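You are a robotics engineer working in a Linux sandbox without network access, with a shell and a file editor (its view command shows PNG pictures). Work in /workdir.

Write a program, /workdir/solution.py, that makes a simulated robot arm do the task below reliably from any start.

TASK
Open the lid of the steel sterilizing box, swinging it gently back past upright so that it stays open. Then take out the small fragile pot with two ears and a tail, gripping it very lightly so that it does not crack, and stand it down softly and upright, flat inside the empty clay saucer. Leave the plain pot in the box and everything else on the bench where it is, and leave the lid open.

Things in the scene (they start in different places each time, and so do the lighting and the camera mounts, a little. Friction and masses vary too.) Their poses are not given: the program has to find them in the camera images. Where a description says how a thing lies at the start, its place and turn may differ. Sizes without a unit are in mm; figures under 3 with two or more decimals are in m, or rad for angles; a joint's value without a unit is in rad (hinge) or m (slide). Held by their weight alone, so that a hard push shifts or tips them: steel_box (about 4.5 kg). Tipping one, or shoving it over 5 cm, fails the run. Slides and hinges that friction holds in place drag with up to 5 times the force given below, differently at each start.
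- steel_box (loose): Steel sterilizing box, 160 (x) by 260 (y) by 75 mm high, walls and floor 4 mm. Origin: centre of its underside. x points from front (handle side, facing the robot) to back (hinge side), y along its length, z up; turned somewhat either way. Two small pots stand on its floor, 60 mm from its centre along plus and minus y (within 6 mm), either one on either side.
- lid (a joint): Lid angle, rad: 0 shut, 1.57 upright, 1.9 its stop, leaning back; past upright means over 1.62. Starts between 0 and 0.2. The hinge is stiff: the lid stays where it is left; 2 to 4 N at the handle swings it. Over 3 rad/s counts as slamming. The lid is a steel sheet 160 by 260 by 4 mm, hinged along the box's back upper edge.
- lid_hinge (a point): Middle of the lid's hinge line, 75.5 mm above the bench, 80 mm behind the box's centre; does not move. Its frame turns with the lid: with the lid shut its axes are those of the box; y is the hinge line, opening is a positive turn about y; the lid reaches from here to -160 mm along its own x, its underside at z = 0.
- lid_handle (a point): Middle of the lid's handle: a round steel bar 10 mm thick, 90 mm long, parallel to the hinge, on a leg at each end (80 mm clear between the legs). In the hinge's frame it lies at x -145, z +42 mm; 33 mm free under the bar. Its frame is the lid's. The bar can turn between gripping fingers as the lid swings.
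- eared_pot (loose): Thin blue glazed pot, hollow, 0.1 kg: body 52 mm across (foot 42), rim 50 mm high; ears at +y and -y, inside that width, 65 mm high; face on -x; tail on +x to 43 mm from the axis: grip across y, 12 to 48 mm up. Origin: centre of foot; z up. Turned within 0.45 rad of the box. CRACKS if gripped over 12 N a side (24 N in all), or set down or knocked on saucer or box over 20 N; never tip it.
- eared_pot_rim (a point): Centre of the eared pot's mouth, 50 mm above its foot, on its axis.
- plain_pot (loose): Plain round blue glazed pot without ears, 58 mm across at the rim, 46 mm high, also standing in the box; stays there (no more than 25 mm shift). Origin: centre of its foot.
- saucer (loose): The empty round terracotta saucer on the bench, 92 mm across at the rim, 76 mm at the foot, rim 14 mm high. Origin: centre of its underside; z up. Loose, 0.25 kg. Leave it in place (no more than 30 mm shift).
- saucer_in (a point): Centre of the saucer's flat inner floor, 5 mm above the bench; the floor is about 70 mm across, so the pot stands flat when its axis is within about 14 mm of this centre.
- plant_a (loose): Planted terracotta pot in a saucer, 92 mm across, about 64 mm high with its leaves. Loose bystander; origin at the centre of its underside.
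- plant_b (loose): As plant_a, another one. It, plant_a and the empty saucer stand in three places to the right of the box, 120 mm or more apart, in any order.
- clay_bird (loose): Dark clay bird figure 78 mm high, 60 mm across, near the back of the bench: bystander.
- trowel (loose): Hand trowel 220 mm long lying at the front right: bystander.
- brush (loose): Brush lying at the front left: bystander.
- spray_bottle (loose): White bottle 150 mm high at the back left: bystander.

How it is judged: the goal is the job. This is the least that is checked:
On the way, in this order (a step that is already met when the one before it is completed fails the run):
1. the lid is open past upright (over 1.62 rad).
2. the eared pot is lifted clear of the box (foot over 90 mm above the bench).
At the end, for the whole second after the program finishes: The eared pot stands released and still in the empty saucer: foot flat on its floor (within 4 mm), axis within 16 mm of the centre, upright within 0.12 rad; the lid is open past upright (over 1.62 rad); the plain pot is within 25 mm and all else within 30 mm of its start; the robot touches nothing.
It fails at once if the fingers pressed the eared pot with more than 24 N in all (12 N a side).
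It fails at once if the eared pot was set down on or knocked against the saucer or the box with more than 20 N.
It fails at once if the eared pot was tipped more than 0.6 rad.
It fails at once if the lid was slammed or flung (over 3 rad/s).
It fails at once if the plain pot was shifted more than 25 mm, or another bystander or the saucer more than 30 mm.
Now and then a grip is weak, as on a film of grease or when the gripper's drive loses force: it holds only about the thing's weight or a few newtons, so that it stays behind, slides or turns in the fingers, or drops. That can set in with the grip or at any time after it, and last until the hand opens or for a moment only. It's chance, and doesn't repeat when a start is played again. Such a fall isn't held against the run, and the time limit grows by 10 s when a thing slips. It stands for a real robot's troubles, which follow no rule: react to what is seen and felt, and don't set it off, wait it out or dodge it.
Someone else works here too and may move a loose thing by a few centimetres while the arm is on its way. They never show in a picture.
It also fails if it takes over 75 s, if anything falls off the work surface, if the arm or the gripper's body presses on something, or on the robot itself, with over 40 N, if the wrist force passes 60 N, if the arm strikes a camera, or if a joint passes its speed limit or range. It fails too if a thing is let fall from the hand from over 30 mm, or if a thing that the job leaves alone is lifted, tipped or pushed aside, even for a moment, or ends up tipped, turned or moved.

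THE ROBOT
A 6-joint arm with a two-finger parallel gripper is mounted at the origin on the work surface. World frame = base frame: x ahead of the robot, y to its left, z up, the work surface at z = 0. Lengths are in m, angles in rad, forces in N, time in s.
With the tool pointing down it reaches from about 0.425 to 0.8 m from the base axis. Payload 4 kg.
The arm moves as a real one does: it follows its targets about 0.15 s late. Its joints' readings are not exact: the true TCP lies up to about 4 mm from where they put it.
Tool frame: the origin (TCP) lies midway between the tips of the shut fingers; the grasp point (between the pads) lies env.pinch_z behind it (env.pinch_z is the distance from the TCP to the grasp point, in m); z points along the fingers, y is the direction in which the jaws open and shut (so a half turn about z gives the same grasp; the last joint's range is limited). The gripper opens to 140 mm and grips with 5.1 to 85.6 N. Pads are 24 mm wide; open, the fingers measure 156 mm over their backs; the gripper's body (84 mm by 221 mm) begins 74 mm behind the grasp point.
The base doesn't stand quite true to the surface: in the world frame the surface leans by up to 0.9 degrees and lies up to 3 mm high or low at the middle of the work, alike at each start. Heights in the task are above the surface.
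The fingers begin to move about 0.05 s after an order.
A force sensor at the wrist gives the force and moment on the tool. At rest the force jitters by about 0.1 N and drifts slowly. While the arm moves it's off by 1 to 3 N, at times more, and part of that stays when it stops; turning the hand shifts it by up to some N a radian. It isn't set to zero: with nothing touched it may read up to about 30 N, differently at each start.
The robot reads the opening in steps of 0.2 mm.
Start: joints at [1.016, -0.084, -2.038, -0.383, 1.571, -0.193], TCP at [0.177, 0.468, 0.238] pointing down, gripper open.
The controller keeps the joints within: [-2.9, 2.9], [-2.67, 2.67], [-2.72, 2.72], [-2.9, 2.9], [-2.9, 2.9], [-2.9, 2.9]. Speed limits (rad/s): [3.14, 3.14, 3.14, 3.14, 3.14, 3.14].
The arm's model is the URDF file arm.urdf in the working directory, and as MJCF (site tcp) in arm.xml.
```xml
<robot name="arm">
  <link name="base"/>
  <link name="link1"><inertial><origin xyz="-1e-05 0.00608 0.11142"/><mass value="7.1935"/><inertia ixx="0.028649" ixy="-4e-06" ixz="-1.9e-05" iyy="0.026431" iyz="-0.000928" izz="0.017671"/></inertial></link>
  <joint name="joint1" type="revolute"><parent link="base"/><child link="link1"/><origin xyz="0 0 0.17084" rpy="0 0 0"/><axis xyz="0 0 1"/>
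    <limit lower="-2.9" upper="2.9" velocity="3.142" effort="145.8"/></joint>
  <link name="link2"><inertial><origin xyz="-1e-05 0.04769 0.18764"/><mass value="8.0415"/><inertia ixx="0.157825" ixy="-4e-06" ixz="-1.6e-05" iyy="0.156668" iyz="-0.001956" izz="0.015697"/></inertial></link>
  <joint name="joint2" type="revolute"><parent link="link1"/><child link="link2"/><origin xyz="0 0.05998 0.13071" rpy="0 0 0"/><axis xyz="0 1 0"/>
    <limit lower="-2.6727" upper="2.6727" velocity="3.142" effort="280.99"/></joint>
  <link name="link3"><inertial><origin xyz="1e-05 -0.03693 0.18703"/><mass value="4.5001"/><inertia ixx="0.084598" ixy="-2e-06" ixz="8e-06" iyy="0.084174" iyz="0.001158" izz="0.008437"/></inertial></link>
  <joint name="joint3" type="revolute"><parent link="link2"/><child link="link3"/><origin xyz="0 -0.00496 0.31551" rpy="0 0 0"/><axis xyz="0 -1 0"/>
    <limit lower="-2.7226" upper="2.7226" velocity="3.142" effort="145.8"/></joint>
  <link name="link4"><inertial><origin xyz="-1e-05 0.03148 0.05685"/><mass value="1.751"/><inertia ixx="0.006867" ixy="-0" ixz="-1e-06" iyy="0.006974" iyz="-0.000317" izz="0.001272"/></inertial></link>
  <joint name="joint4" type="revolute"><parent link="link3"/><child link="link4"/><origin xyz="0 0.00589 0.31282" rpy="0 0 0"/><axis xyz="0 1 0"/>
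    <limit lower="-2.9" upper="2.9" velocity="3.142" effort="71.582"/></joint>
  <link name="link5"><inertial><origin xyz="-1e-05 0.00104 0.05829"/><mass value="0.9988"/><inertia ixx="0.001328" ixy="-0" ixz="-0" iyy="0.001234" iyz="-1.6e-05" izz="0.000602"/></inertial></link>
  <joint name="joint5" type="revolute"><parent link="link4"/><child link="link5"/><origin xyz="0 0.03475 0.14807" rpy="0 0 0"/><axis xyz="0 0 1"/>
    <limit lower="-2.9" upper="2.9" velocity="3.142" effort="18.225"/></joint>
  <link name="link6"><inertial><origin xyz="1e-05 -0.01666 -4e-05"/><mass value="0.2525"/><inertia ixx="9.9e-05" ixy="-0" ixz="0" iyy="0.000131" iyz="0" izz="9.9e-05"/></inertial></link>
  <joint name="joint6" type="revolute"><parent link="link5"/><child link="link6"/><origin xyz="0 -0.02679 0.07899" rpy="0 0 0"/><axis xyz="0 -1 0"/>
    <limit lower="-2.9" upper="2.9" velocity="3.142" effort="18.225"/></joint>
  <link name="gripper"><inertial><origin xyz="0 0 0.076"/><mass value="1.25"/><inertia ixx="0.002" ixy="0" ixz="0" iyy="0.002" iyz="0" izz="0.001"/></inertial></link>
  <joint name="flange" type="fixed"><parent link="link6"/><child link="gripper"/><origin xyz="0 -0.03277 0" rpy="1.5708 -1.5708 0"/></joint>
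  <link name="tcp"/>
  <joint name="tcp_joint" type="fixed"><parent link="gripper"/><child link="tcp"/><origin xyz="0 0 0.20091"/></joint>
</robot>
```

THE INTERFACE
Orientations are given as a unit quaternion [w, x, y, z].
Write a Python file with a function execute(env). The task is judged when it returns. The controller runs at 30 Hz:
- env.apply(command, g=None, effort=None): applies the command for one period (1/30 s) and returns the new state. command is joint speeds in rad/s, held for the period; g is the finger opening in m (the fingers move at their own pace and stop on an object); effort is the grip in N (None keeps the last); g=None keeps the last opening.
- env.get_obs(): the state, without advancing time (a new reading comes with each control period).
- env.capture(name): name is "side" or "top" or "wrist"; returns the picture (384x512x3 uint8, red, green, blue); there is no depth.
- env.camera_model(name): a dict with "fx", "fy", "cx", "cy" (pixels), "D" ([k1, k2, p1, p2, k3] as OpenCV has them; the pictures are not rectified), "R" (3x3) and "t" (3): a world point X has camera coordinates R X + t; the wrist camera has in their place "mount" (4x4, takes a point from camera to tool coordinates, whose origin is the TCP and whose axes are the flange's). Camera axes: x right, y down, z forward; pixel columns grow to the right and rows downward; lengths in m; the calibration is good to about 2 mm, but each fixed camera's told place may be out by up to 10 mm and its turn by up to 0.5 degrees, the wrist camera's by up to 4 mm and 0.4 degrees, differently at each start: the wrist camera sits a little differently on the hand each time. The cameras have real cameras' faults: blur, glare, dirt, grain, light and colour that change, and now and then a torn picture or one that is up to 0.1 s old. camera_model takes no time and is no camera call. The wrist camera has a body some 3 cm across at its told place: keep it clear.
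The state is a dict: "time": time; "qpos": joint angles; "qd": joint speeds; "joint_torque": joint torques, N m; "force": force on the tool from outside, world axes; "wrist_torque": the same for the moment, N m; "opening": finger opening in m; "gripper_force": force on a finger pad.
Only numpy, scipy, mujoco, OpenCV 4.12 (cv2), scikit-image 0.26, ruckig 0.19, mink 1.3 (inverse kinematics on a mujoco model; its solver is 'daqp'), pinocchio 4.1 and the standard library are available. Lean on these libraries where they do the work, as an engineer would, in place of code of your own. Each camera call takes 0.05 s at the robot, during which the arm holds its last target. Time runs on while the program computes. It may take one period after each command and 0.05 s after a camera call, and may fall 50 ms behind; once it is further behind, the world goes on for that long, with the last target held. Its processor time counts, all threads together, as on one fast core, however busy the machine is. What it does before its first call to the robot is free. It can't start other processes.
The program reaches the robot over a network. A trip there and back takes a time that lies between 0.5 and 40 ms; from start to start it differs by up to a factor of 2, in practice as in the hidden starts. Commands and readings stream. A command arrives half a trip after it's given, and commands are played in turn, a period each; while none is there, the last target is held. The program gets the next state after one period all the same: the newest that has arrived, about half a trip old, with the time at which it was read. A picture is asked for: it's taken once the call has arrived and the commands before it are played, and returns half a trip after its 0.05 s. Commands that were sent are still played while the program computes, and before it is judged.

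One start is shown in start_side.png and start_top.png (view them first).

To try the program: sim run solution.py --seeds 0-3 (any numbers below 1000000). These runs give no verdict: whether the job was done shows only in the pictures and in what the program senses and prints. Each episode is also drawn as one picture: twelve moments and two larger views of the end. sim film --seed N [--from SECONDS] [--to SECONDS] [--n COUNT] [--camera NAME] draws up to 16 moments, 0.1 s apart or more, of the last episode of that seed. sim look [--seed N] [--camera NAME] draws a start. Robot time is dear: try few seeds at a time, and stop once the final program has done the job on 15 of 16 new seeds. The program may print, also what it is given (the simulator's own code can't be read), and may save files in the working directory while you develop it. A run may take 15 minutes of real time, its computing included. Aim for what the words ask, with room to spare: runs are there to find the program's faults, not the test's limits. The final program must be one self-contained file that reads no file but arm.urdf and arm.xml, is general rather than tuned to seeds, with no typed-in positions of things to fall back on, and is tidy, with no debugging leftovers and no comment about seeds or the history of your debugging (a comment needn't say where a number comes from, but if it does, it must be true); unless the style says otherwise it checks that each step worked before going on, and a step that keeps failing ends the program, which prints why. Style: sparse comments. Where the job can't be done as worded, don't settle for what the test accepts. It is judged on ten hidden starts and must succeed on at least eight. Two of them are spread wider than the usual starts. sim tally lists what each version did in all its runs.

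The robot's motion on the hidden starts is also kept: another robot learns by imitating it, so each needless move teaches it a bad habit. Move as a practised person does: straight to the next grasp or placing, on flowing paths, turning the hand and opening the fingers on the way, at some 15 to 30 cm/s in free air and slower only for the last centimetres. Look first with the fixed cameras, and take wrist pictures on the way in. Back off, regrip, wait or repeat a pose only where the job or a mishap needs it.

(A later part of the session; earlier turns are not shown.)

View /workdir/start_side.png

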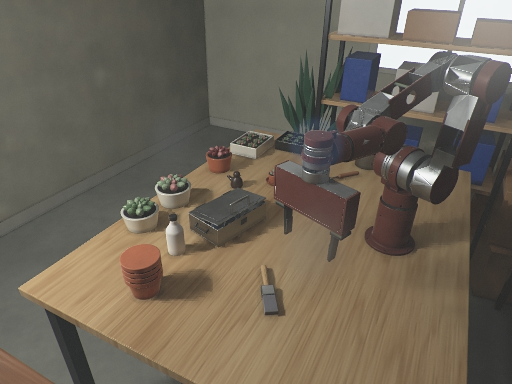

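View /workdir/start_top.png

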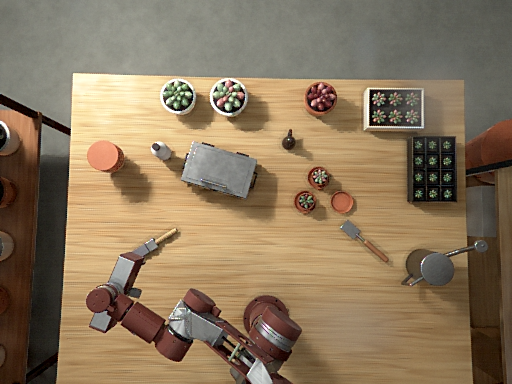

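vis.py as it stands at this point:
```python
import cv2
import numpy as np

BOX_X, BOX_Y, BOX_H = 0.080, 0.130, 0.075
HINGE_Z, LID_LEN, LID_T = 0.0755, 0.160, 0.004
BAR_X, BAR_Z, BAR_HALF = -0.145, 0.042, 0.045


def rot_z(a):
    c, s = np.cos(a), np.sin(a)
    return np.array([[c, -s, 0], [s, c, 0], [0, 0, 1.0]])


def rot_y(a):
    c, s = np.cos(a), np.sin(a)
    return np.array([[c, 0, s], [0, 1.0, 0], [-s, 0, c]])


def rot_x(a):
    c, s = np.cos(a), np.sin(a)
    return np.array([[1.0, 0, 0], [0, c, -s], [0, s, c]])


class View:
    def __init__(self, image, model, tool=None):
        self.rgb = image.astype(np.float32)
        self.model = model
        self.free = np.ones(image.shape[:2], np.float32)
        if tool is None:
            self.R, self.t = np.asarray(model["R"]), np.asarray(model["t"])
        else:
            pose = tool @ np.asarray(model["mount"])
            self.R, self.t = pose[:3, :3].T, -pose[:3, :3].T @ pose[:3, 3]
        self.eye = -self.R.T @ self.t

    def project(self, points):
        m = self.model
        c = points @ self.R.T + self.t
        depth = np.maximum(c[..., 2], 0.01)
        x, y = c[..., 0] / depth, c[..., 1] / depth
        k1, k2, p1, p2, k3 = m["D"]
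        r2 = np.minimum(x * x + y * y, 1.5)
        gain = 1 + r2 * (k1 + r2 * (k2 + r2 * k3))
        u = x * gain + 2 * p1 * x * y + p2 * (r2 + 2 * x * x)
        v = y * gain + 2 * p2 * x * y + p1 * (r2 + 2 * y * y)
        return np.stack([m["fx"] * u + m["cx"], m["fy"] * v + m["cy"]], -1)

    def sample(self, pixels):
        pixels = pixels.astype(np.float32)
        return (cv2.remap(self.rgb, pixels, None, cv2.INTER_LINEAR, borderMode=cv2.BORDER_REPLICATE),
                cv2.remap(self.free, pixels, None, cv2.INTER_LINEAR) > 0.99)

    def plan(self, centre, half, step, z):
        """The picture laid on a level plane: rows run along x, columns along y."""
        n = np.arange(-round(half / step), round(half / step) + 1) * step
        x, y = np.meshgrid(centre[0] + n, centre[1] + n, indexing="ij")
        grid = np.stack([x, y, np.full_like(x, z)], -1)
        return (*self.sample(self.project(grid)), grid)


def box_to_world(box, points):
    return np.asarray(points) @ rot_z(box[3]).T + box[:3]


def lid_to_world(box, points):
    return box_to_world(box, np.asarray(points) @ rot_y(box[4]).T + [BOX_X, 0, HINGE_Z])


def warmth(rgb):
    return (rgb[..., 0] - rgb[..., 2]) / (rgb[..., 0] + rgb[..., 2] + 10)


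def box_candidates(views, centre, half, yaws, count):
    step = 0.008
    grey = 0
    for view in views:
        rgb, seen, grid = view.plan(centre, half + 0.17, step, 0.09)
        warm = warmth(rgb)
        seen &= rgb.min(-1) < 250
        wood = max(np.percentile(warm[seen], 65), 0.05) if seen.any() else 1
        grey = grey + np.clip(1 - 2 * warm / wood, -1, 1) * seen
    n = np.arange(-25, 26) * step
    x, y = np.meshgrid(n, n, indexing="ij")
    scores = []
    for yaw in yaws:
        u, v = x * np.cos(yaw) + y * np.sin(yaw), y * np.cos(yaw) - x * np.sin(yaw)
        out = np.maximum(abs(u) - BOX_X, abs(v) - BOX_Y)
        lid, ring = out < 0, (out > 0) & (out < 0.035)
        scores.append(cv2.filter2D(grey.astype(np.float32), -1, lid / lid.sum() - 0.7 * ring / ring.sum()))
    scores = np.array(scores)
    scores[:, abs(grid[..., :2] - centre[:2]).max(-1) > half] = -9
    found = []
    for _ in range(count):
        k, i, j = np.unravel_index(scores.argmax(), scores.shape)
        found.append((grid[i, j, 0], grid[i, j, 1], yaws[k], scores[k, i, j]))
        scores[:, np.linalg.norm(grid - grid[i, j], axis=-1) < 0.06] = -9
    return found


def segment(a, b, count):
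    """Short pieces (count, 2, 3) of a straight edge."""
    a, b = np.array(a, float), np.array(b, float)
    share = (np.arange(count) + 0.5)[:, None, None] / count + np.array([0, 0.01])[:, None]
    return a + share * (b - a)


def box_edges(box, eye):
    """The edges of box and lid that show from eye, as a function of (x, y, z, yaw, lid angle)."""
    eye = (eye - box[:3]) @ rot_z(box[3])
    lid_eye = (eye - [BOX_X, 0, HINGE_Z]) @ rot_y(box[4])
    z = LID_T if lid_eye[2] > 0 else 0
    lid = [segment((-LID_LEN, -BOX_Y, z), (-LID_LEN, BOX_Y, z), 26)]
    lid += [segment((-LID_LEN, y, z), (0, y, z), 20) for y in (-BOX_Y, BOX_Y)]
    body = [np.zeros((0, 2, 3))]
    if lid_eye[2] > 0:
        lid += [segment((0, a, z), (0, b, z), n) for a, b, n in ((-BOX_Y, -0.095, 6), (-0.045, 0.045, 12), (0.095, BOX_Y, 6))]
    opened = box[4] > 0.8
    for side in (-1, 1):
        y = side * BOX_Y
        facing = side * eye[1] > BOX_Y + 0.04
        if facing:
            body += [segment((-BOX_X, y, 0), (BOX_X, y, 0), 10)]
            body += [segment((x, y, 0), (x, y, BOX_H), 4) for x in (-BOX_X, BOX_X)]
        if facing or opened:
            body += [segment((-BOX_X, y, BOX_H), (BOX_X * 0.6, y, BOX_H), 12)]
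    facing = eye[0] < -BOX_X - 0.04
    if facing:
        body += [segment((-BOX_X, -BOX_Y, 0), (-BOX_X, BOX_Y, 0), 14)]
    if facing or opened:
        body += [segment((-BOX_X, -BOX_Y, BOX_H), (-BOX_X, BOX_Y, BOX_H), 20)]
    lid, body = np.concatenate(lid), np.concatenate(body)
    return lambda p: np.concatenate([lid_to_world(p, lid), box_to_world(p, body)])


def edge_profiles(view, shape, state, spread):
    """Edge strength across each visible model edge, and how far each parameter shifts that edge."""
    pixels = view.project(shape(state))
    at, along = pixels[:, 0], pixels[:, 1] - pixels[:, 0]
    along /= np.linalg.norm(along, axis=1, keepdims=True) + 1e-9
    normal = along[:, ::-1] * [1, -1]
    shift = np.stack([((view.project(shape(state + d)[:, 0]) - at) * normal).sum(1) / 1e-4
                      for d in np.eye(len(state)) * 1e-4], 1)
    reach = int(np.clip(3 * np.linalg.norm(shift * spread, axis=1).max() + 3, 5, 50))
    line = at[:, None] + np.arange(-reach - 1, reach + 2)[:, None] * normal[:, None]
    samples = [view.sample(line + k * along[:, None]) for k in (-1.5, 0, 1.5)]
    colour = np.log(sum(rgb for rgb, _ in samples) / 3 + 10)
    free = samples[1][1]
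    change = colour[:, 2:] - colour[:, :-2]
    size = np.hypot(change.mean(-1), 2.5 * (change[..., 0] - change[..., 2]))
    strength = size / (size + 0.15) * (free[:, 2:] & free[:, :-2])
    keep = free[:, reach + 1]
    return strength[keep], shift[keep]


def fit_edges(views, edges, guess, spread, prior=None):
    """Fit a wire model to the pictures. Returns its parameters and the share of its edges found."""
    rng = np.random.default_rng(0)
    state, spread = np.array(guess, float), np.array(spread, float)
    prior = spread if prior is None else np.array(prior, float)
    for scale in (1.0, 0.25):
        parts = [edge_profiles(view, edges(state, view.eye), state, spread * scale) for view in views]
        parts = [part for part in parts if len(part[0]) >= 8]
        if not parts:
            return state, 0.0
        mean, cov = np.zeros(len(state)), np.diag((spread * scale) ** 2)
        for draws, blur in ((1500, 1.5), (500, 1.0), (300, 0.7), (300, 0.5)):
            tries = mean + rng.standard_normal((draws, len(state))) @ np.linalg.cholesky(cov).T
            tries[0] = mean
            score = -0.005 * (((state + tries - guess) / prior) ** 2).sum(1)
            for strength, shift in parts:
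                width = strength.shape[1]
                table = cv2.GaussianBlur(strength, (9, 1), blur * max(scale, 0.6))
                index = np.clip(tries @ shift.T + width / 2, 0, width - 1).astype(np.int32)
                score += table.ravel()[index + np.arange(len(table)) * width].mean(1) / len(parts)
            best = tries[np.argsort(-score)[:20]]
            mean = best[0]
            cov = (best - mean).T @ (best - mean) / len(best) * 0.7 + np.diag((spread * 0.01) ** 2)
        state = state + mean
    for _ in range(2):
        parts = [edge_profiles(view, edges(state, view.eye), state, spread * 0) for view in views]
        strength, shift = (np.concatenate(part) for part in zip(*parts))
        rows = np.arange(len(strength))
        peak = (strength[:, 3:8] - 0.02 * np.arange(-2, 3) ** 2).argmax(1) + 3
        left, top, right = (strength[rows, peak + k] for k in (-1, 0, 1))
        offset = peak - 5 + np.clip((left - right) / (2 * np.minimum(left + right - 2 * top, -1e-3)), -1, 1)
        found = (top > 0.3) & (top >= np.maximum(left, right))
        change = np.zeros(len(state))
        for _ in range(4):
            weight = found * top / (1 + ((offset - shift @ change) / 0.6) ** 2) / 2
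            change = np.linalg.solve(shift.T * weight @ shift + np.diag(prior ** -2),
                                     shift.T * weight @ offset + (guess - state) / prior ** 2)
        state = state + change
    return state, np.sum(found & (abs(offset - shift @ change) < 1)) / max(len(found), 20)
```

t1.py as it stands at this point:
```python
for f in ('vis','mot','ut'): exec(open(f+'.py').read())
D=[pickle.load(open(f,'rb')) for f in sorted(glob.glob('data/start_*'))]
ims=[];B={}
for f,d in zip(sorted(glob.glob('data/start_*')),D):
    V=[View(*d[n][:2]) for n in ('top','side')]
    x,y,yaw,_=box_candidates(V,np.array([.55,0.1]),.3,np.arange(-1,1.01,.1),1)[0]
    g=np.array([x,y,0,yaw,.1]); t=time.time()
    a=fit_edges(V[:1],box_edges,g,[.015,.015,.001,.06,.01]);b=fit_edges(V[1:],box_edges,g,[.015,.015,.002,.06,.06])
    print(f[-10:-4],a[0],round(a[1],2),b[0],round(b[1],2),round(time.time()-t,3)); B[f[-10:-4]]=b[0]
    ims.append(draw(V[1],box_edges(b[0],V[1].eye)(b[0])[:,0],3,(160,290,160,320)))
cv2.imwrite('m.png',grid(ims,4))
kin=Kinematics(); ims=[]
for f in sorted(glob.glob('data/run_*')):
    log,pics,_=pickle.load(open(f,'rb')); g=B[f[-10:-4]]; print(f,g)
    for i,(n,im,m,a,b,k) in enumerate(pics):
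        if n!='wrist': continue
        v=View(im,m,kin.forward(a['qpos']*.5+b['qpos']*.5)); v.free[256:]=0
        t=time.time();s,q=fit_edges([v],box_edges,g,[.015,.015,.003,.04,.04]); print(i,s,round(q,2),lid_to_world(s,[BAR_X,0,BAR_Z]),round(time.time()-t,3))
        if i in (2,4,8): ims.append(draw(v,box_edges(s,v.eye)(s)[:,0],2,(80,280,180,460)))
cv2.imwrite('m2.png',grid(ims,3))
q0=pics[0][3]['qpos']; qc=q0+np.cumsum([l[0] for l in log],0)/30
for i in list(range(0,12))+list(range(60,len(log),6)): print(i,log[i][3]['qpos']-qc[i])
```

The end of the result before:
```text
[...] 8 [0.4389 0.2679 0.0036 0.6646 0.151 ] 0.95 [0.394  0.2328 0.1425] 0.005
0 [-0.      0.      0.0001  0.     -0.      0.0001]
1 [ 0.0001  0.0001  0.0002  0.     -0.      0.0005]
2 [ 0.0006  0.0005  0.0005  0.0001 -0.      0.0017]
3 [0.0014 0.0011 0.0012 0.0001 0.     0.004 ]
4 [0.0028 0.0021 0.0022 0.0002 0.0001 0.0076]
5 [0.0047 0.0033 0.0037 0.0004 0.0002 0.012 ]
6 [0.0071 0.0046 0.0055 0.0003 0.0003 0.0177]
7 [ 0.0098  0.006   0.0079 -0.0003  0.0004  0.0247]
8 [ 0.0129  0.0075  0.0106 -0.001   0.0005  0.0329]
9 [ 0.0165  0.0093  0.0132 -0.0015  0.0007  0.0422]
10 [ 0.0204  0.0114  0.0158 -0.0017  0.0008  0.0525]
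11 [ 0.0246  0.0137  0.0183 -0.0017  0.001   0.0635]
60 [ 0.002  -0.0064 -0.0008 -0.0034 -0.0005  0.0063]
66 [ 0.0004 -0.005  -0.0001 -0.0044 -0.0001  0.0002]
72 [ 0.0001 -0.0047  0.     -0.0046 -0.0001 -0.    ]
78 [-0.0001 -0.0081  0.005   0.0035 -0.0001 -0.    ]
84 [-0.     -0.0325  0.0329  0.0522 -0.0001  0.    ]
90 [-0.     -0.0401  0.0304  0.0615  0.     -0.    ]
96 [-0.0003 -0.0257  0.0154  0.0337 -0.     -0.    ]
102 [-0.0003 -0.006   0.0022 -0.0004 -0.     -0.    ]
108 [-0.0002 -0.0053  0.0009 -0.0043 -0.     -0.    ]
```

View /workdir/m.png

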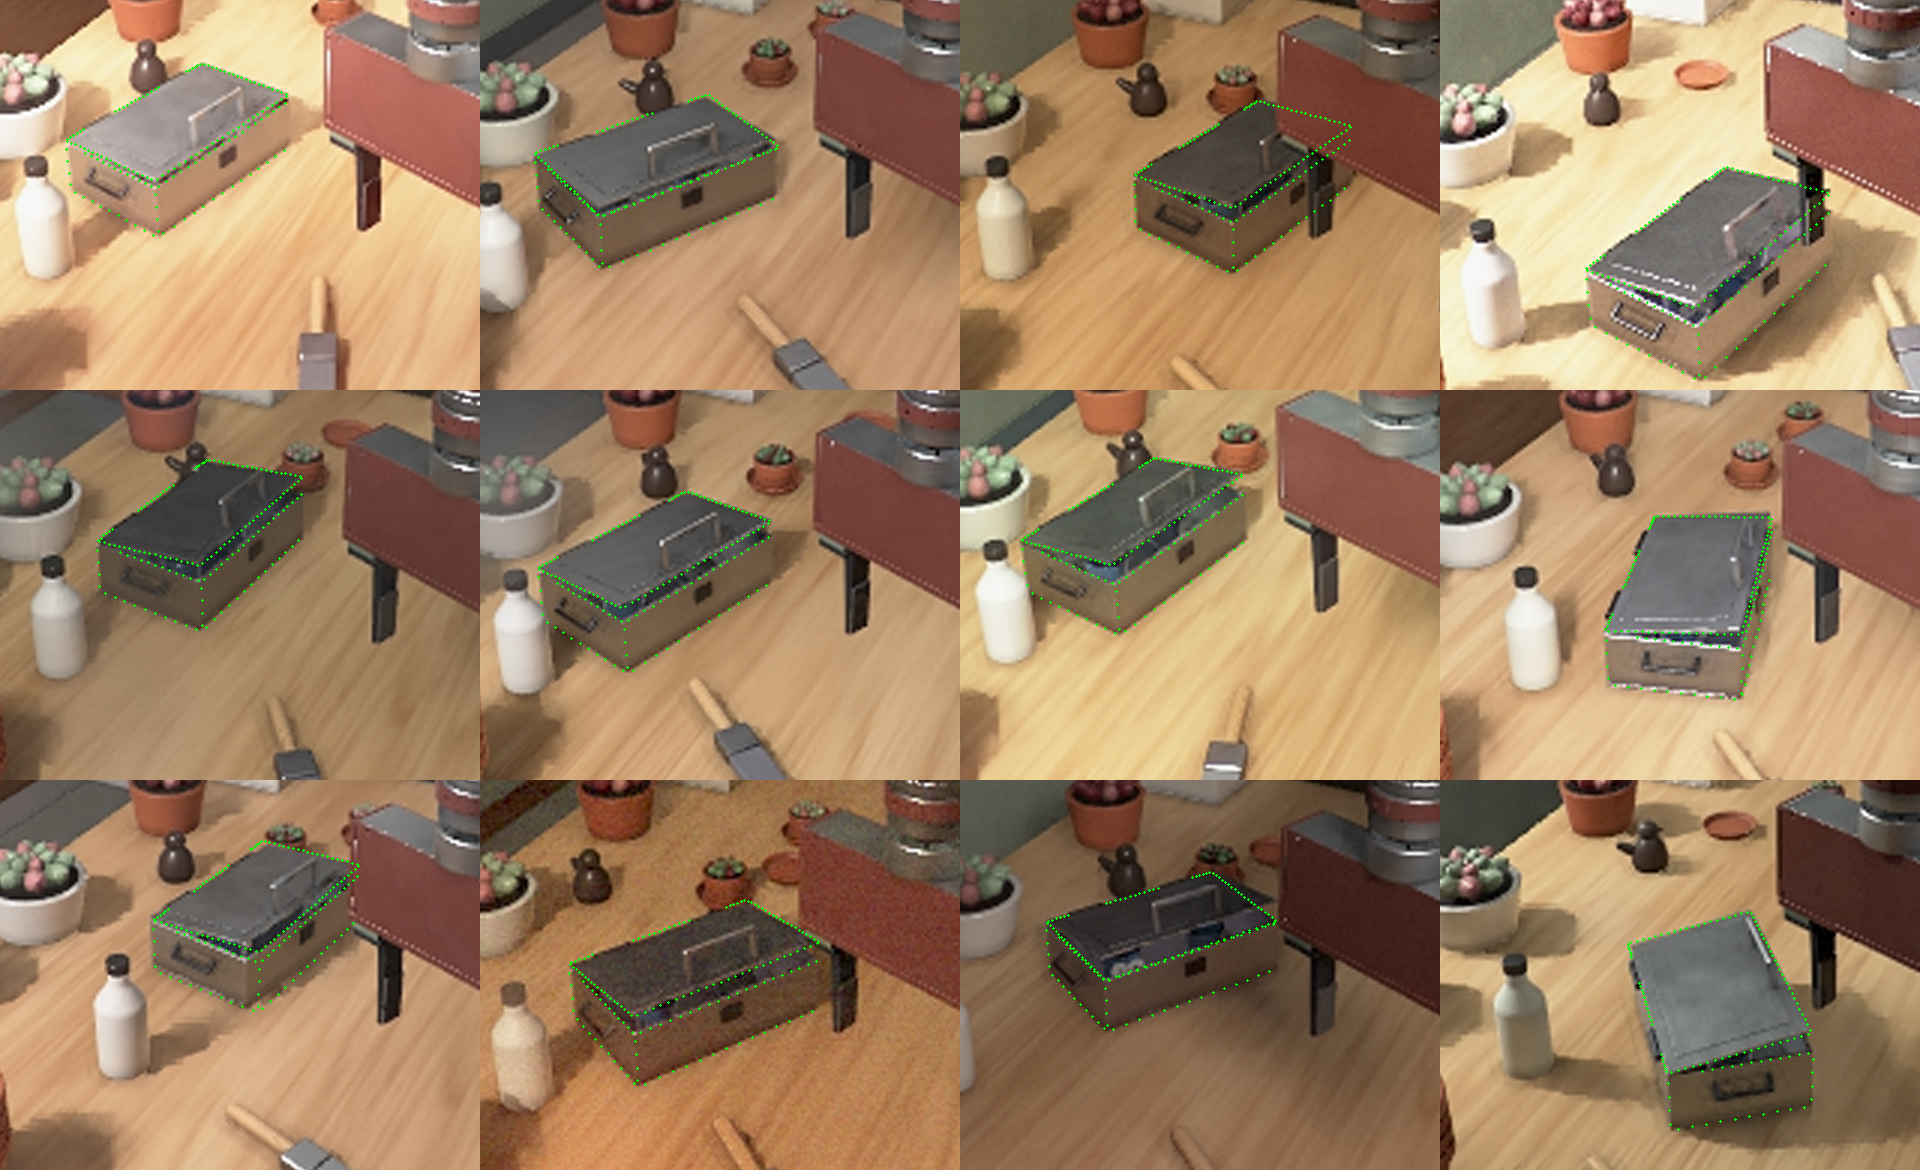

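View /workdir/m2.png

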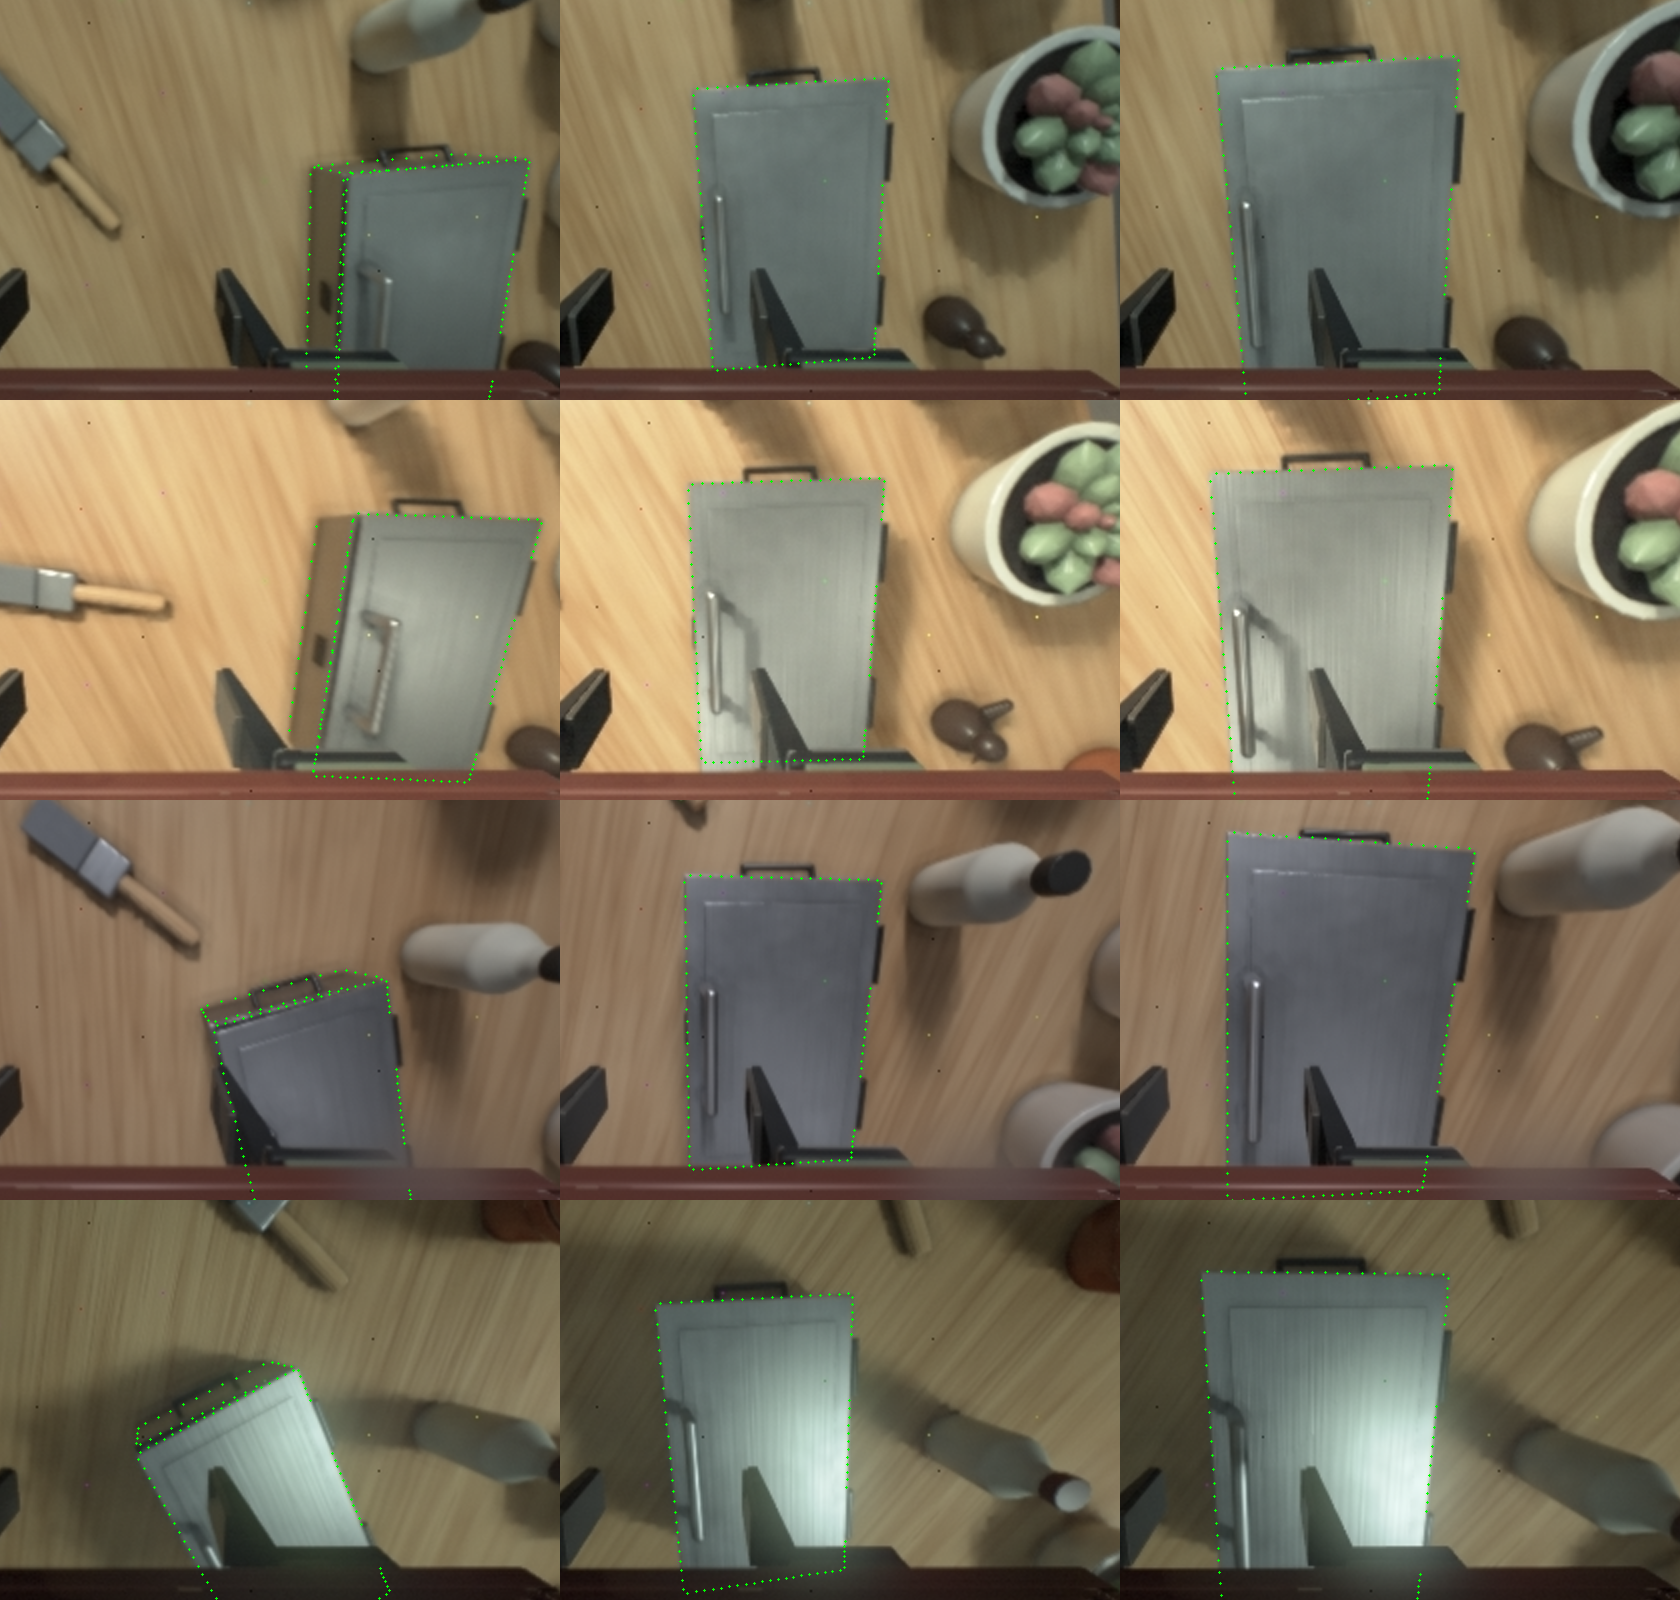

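```bash
cd /workdir; python - <<'E'
s=open('vis.py').read()
s=s.replace('''(0.095, BOX_Y, 6))]
''','''(0.095, BOX_Y, 6))]
        sight = lid_eye - [BAR_X, 0, BAR_Z]
        across = np.array([sight[2], 0, -sight[0]]) / np.hypot(sight[0], sight[2]) * 0.005
        lid += [segment((BAR_X, -0.04, BAR_Z), (BAR_X, 0.04, BAR_Z), 14) + side * across for side in (-1, 1)]
''')
open('vis.py','w').write(s)
E
cat > t2.py <<'E'
for f in ('vis','mot','ut'): exec(open(f+'.py').read())
kin=Kinematics()
def scan(v,g):
    out=[]
    for th in np.arange(0,.21,.02):
        g2=g.copy();g2[4]=th
        s,q=fit_edges([v],box_edges,g2,[.012,.012,.001,.04,.001]); st,_=edge_profiles(v,box_edges(s,v.eye),s,np.zeros(5)); out.append(st[:,5].mean())
    return (np.array(out)*100).round().astype(int)
for f in sorted(glob.glob('data/start_*')):
    d=pickle.load(open(f,'rb'))
    V=[View(*d[n][:2]) for n in ('top','side')]
    x,y,yaw,_=box_candidates(V,np.array([.55,0.1]),.3,np.arange(-1,1.01,.1),1)[0]
    g=np.array([x,y,0,yaw,.1]);a=fit_edges(V[:1],box_edges,g,[.015,.015,.001,.06,.01])[0]
    b=fit_edges(V[1:],box_edges,a,[.015,.015,.002,.02,.05])
    print(f[-10:-4],scan(V[1],a),b[0],round(b[1],2))
    try: log,pics,_=pickle.load(open(f.replace('start','run'),'rb'))
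    except: continue
    for i,(n,im,m,a_,b_,k) in enumerate(pics):
        if n!='wrist': continue
        v=View(im,m,kin.forward(a_['qpos']*.5+b_['qpos']*.5)); v.free[256:]=0
        s,q=fit_edges([v],box_edges,a,[.015,.015,.003,.04,.06],[.1,.1,.01,.2,.3]); print('    ',i,scan(v,a),s,round(q,2),lid_to_world(s,[BAR_X,0,BAR_Z]))
E
python t2.py
```

```text
018822 [69 71 70 70 69 59 54 52 52 50 49] [ 0.6319  0.1347  0.0002 -0.2437  0.0408] 0.77
     2 [64 65 64 58 58 55 53 55 54 53 53] [ 0.6369  0.1228 -0.0048 -0.2455 -0.0352] 0.65 [0.5725 0.139  0.1076]
     3 [62 61 61 59 60 59 56 52 52 48 48] [ 0.6295  0.1249  0.0002 -0.247  -0.081 ] 0.73 [0.5637 0.1416 0.1059]
     4 [69 66 64 66 68 68 67 63 64 64 63] [ 0.6235  0.1295  0.0048 -0.246  -0.1248] 0.7 [0.5564 0.1464 0.1039]
     5 [72 71 69 64 70 71 70 65 67 67 67] [ 0.6202  0.1313  0.0089 -0.2432 -0.1348] 0.89 [0.5529 0.148  0.1065]
     6 [72 71 68 64 70 71 70 68 67 68 67] [ 0.6205  0.1322  0.008  -0.2426 -0.1316] 0.62 [0.5533 0.1488 0.1061]
     7 [71 71 68 66 70 70 70 69 65 65 67] [ 0.6197  0.1314  0.0061 -0.2427 -0.1317] 0.88 [0.5524 0.1481 0.1042]
     8 [69 70 67 65 70 71 69 66 66 64 64] [ 0.6195  0.1322  0.0076 -0.2431 -0.1218] 0.8 [0.5525 0.1488 0.1072]
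154028 [73 70 73 73 73 72 67 61 58 53 51] [ 0.5978  0.2041 -0.0014 -0.4635  0.0605] 0.7
     2 [60 60 61 66 65 59 55 54 50 51 48] [ 0.6205  0.1796  0.001  -0.4706  0.0647] 0.88 [0.5653 0.2078 0.1278]
     3 [62 60 63 63 61 60 59 57 57 56 52] [ 0.617   0.1809  0.0045 -0.4719  0.0512] 0.6 [0.5611 0.2093 0.1294]
     4 [69 69 70 71 71 67 67 66 64 64 64] [ 0.6135  0.1836  0.006  -0.4674 -0.0744] 0.8 [0.5531 0.2141 0.1126]
     5 [69 72 73 74 74 71 69 65 66 65 67] [ 0.6103  0.1851  0.0099 -0.4671 -0.0895] 0.83 [0.5495 0.2158 0.1143]
     6 [70 71 73 74 73 71 67 67 66 65 67] [ 0.6104  0.1854  0.0102 -0.4663 -0.0874] 0.74 [0.5496 0.216  0.1149]
     7 [70 71 73 74 74 73 66 67 66 62 66] [ 0.6099  0.1853  0.0076 -0.466  -0.0895] 0.78 [0.549  0.2159 0.1119]
     8 [71 73 75 76 75 73 70 64 61 65 64] [ 0.6099  0.1854  0.0099 -0.4669 -0.0871] 0.77 [0.5491 0.216  0.1146]
228032 [65 65 62 63 65 64 63 61 60 58 57] [ 0.4775  0.0996  0.0002 -0.2187  0.0933] 0.62
312323 [69 68 66 65 67 70 73 74 72 70 66] [ 0.4241  0.2838 -0.0004 -0.2173  0.1342] 0.8
314228 [68 68 66 64 67 70 71 71 70 68 66] [ 0.6153  0.1217 -0.0008 -0.0856  0.124 ] 0.67
364283 [70 70 67 72 75 75 74 73 71 65 61] [ 0.6142  0.2149 -0.0006 -0.278   0.1002] 0.73
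398304 [69 67 67 64 65 68 71 74 74 73 72] [ 0.6227  0.1618 -0.0002 -0.1948  0.1479] 0.75
444761 [72 72 71 73 74 74 74 74 72 71 68] [0.4949 0.1836 0.0007 0.2654 0.0843] 0.76
     2 [60 60 61 62 62 62 62 63 62 61 60] [0.5062 0.198  0.0045 0.2799 0.0606] 0.61 [0.4464 0.1808 0.1307]
     3 [69 71 72 73 73 74 73 71 70 71 70] [0.505  0.1967 0.003  0.2707 0.0932] 0.9 [0.4467 0.1805 0.1339]
     4 [68 68 70 72 72 72 67 67 70 71 68] [0.5033 0.1973 0.0015 0.2689 0.0826] 0.9 [0.4444 0.1811 0.1308]
     5 [62 61 64 64 64 65 61 68 69 68 66] [ 0.4976  0.2034  0.0107  0.2676 -0.1449] 0.64 [0.4305 0.185  0.1068]
     6 [63 61 64 64 64 64 61 67 69 67 68] [ 0.5     0.2031  0.0039  0.2673 -0.0213] 0.7 [0.4365 0.1857 0.1183]
     7 [68 66 70 71 72 72 68 67 70 70 68] [ 0.5008  0.201  -0.0011  0.2676  0.0762] 0.88 [0.4416 0.1848 0.1273]
     8 [64 65 68 70 70 70 71 69 68 68 67] [0.5008 0.1993 0.0021 0.2677 0.1436] 0.71 [0.4454 0.1841 0.14  ]
632574 [67 65 67 66 68 69 68 66 66 60 59] [ 0.5593  0.0972 -0.0016 -0.171   0.0982] 0.55
673842 [72 72 71 69 71 75 75 74 74 74 72] [ 0.5144  0.2131 -0.0008 -0.5358  0.1228] 0.69
691365 [69 68 65 63 65 66 69 70 72 75 75] [ 0.5937  0.108   0.0003 -0.5245  0.1818] 0.76
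934592 [69 72 73 74 77 79 80 80 80 80 79] [0.4342 0.2718 0.0002 0.6662 0.1431] 0.85
     2 [62 64 65 66 67 68 69 69 68 67 67] [0.4443 0.2677 0.0058 0.686  0.1281] 0.76 [0.399  0.2307 0.1415]
     3 [62 64 64 64 65 70 72 73 72 71 68] [0.4423 0.2664 0.0053 0.6778 0.1606] 0.93 [0.3984 0.231  0.1454]
     4 [62 64 65 65 67 71 72 73 72 70 64] [0.4403 0.2669 0.0043 0.6711 0.1571] 0.91 [0.3959 0.2317 0.144 ]
     5 [62 64 66 66 69 72 73 74 73 70 66] [0.4392 0.2679 0.0042 0.6667 0.1554] 0.93 [0.3946 0.2328 0.1436]
     6 [62 64 66 65 68 71 73 74 73 71 67] [0.4394 0.2677 0.0042 0.666  0.1544] 0.95 [0.3947 0.2326 0.1435]
     7 [65 64 66 67 64 66 72 73 74 72 69] [0.4392 0.2676 0.0018 0.6652 0.1547] 0.96 [0.3945 0.2326 0.1411]
     8 [61 60 59 60 62 66 68 71 70 68 65] [0.4391 0.2676 0.0042 0.6633 0.1652] 0.9 [0.3948 0.233  0.145 ]
```

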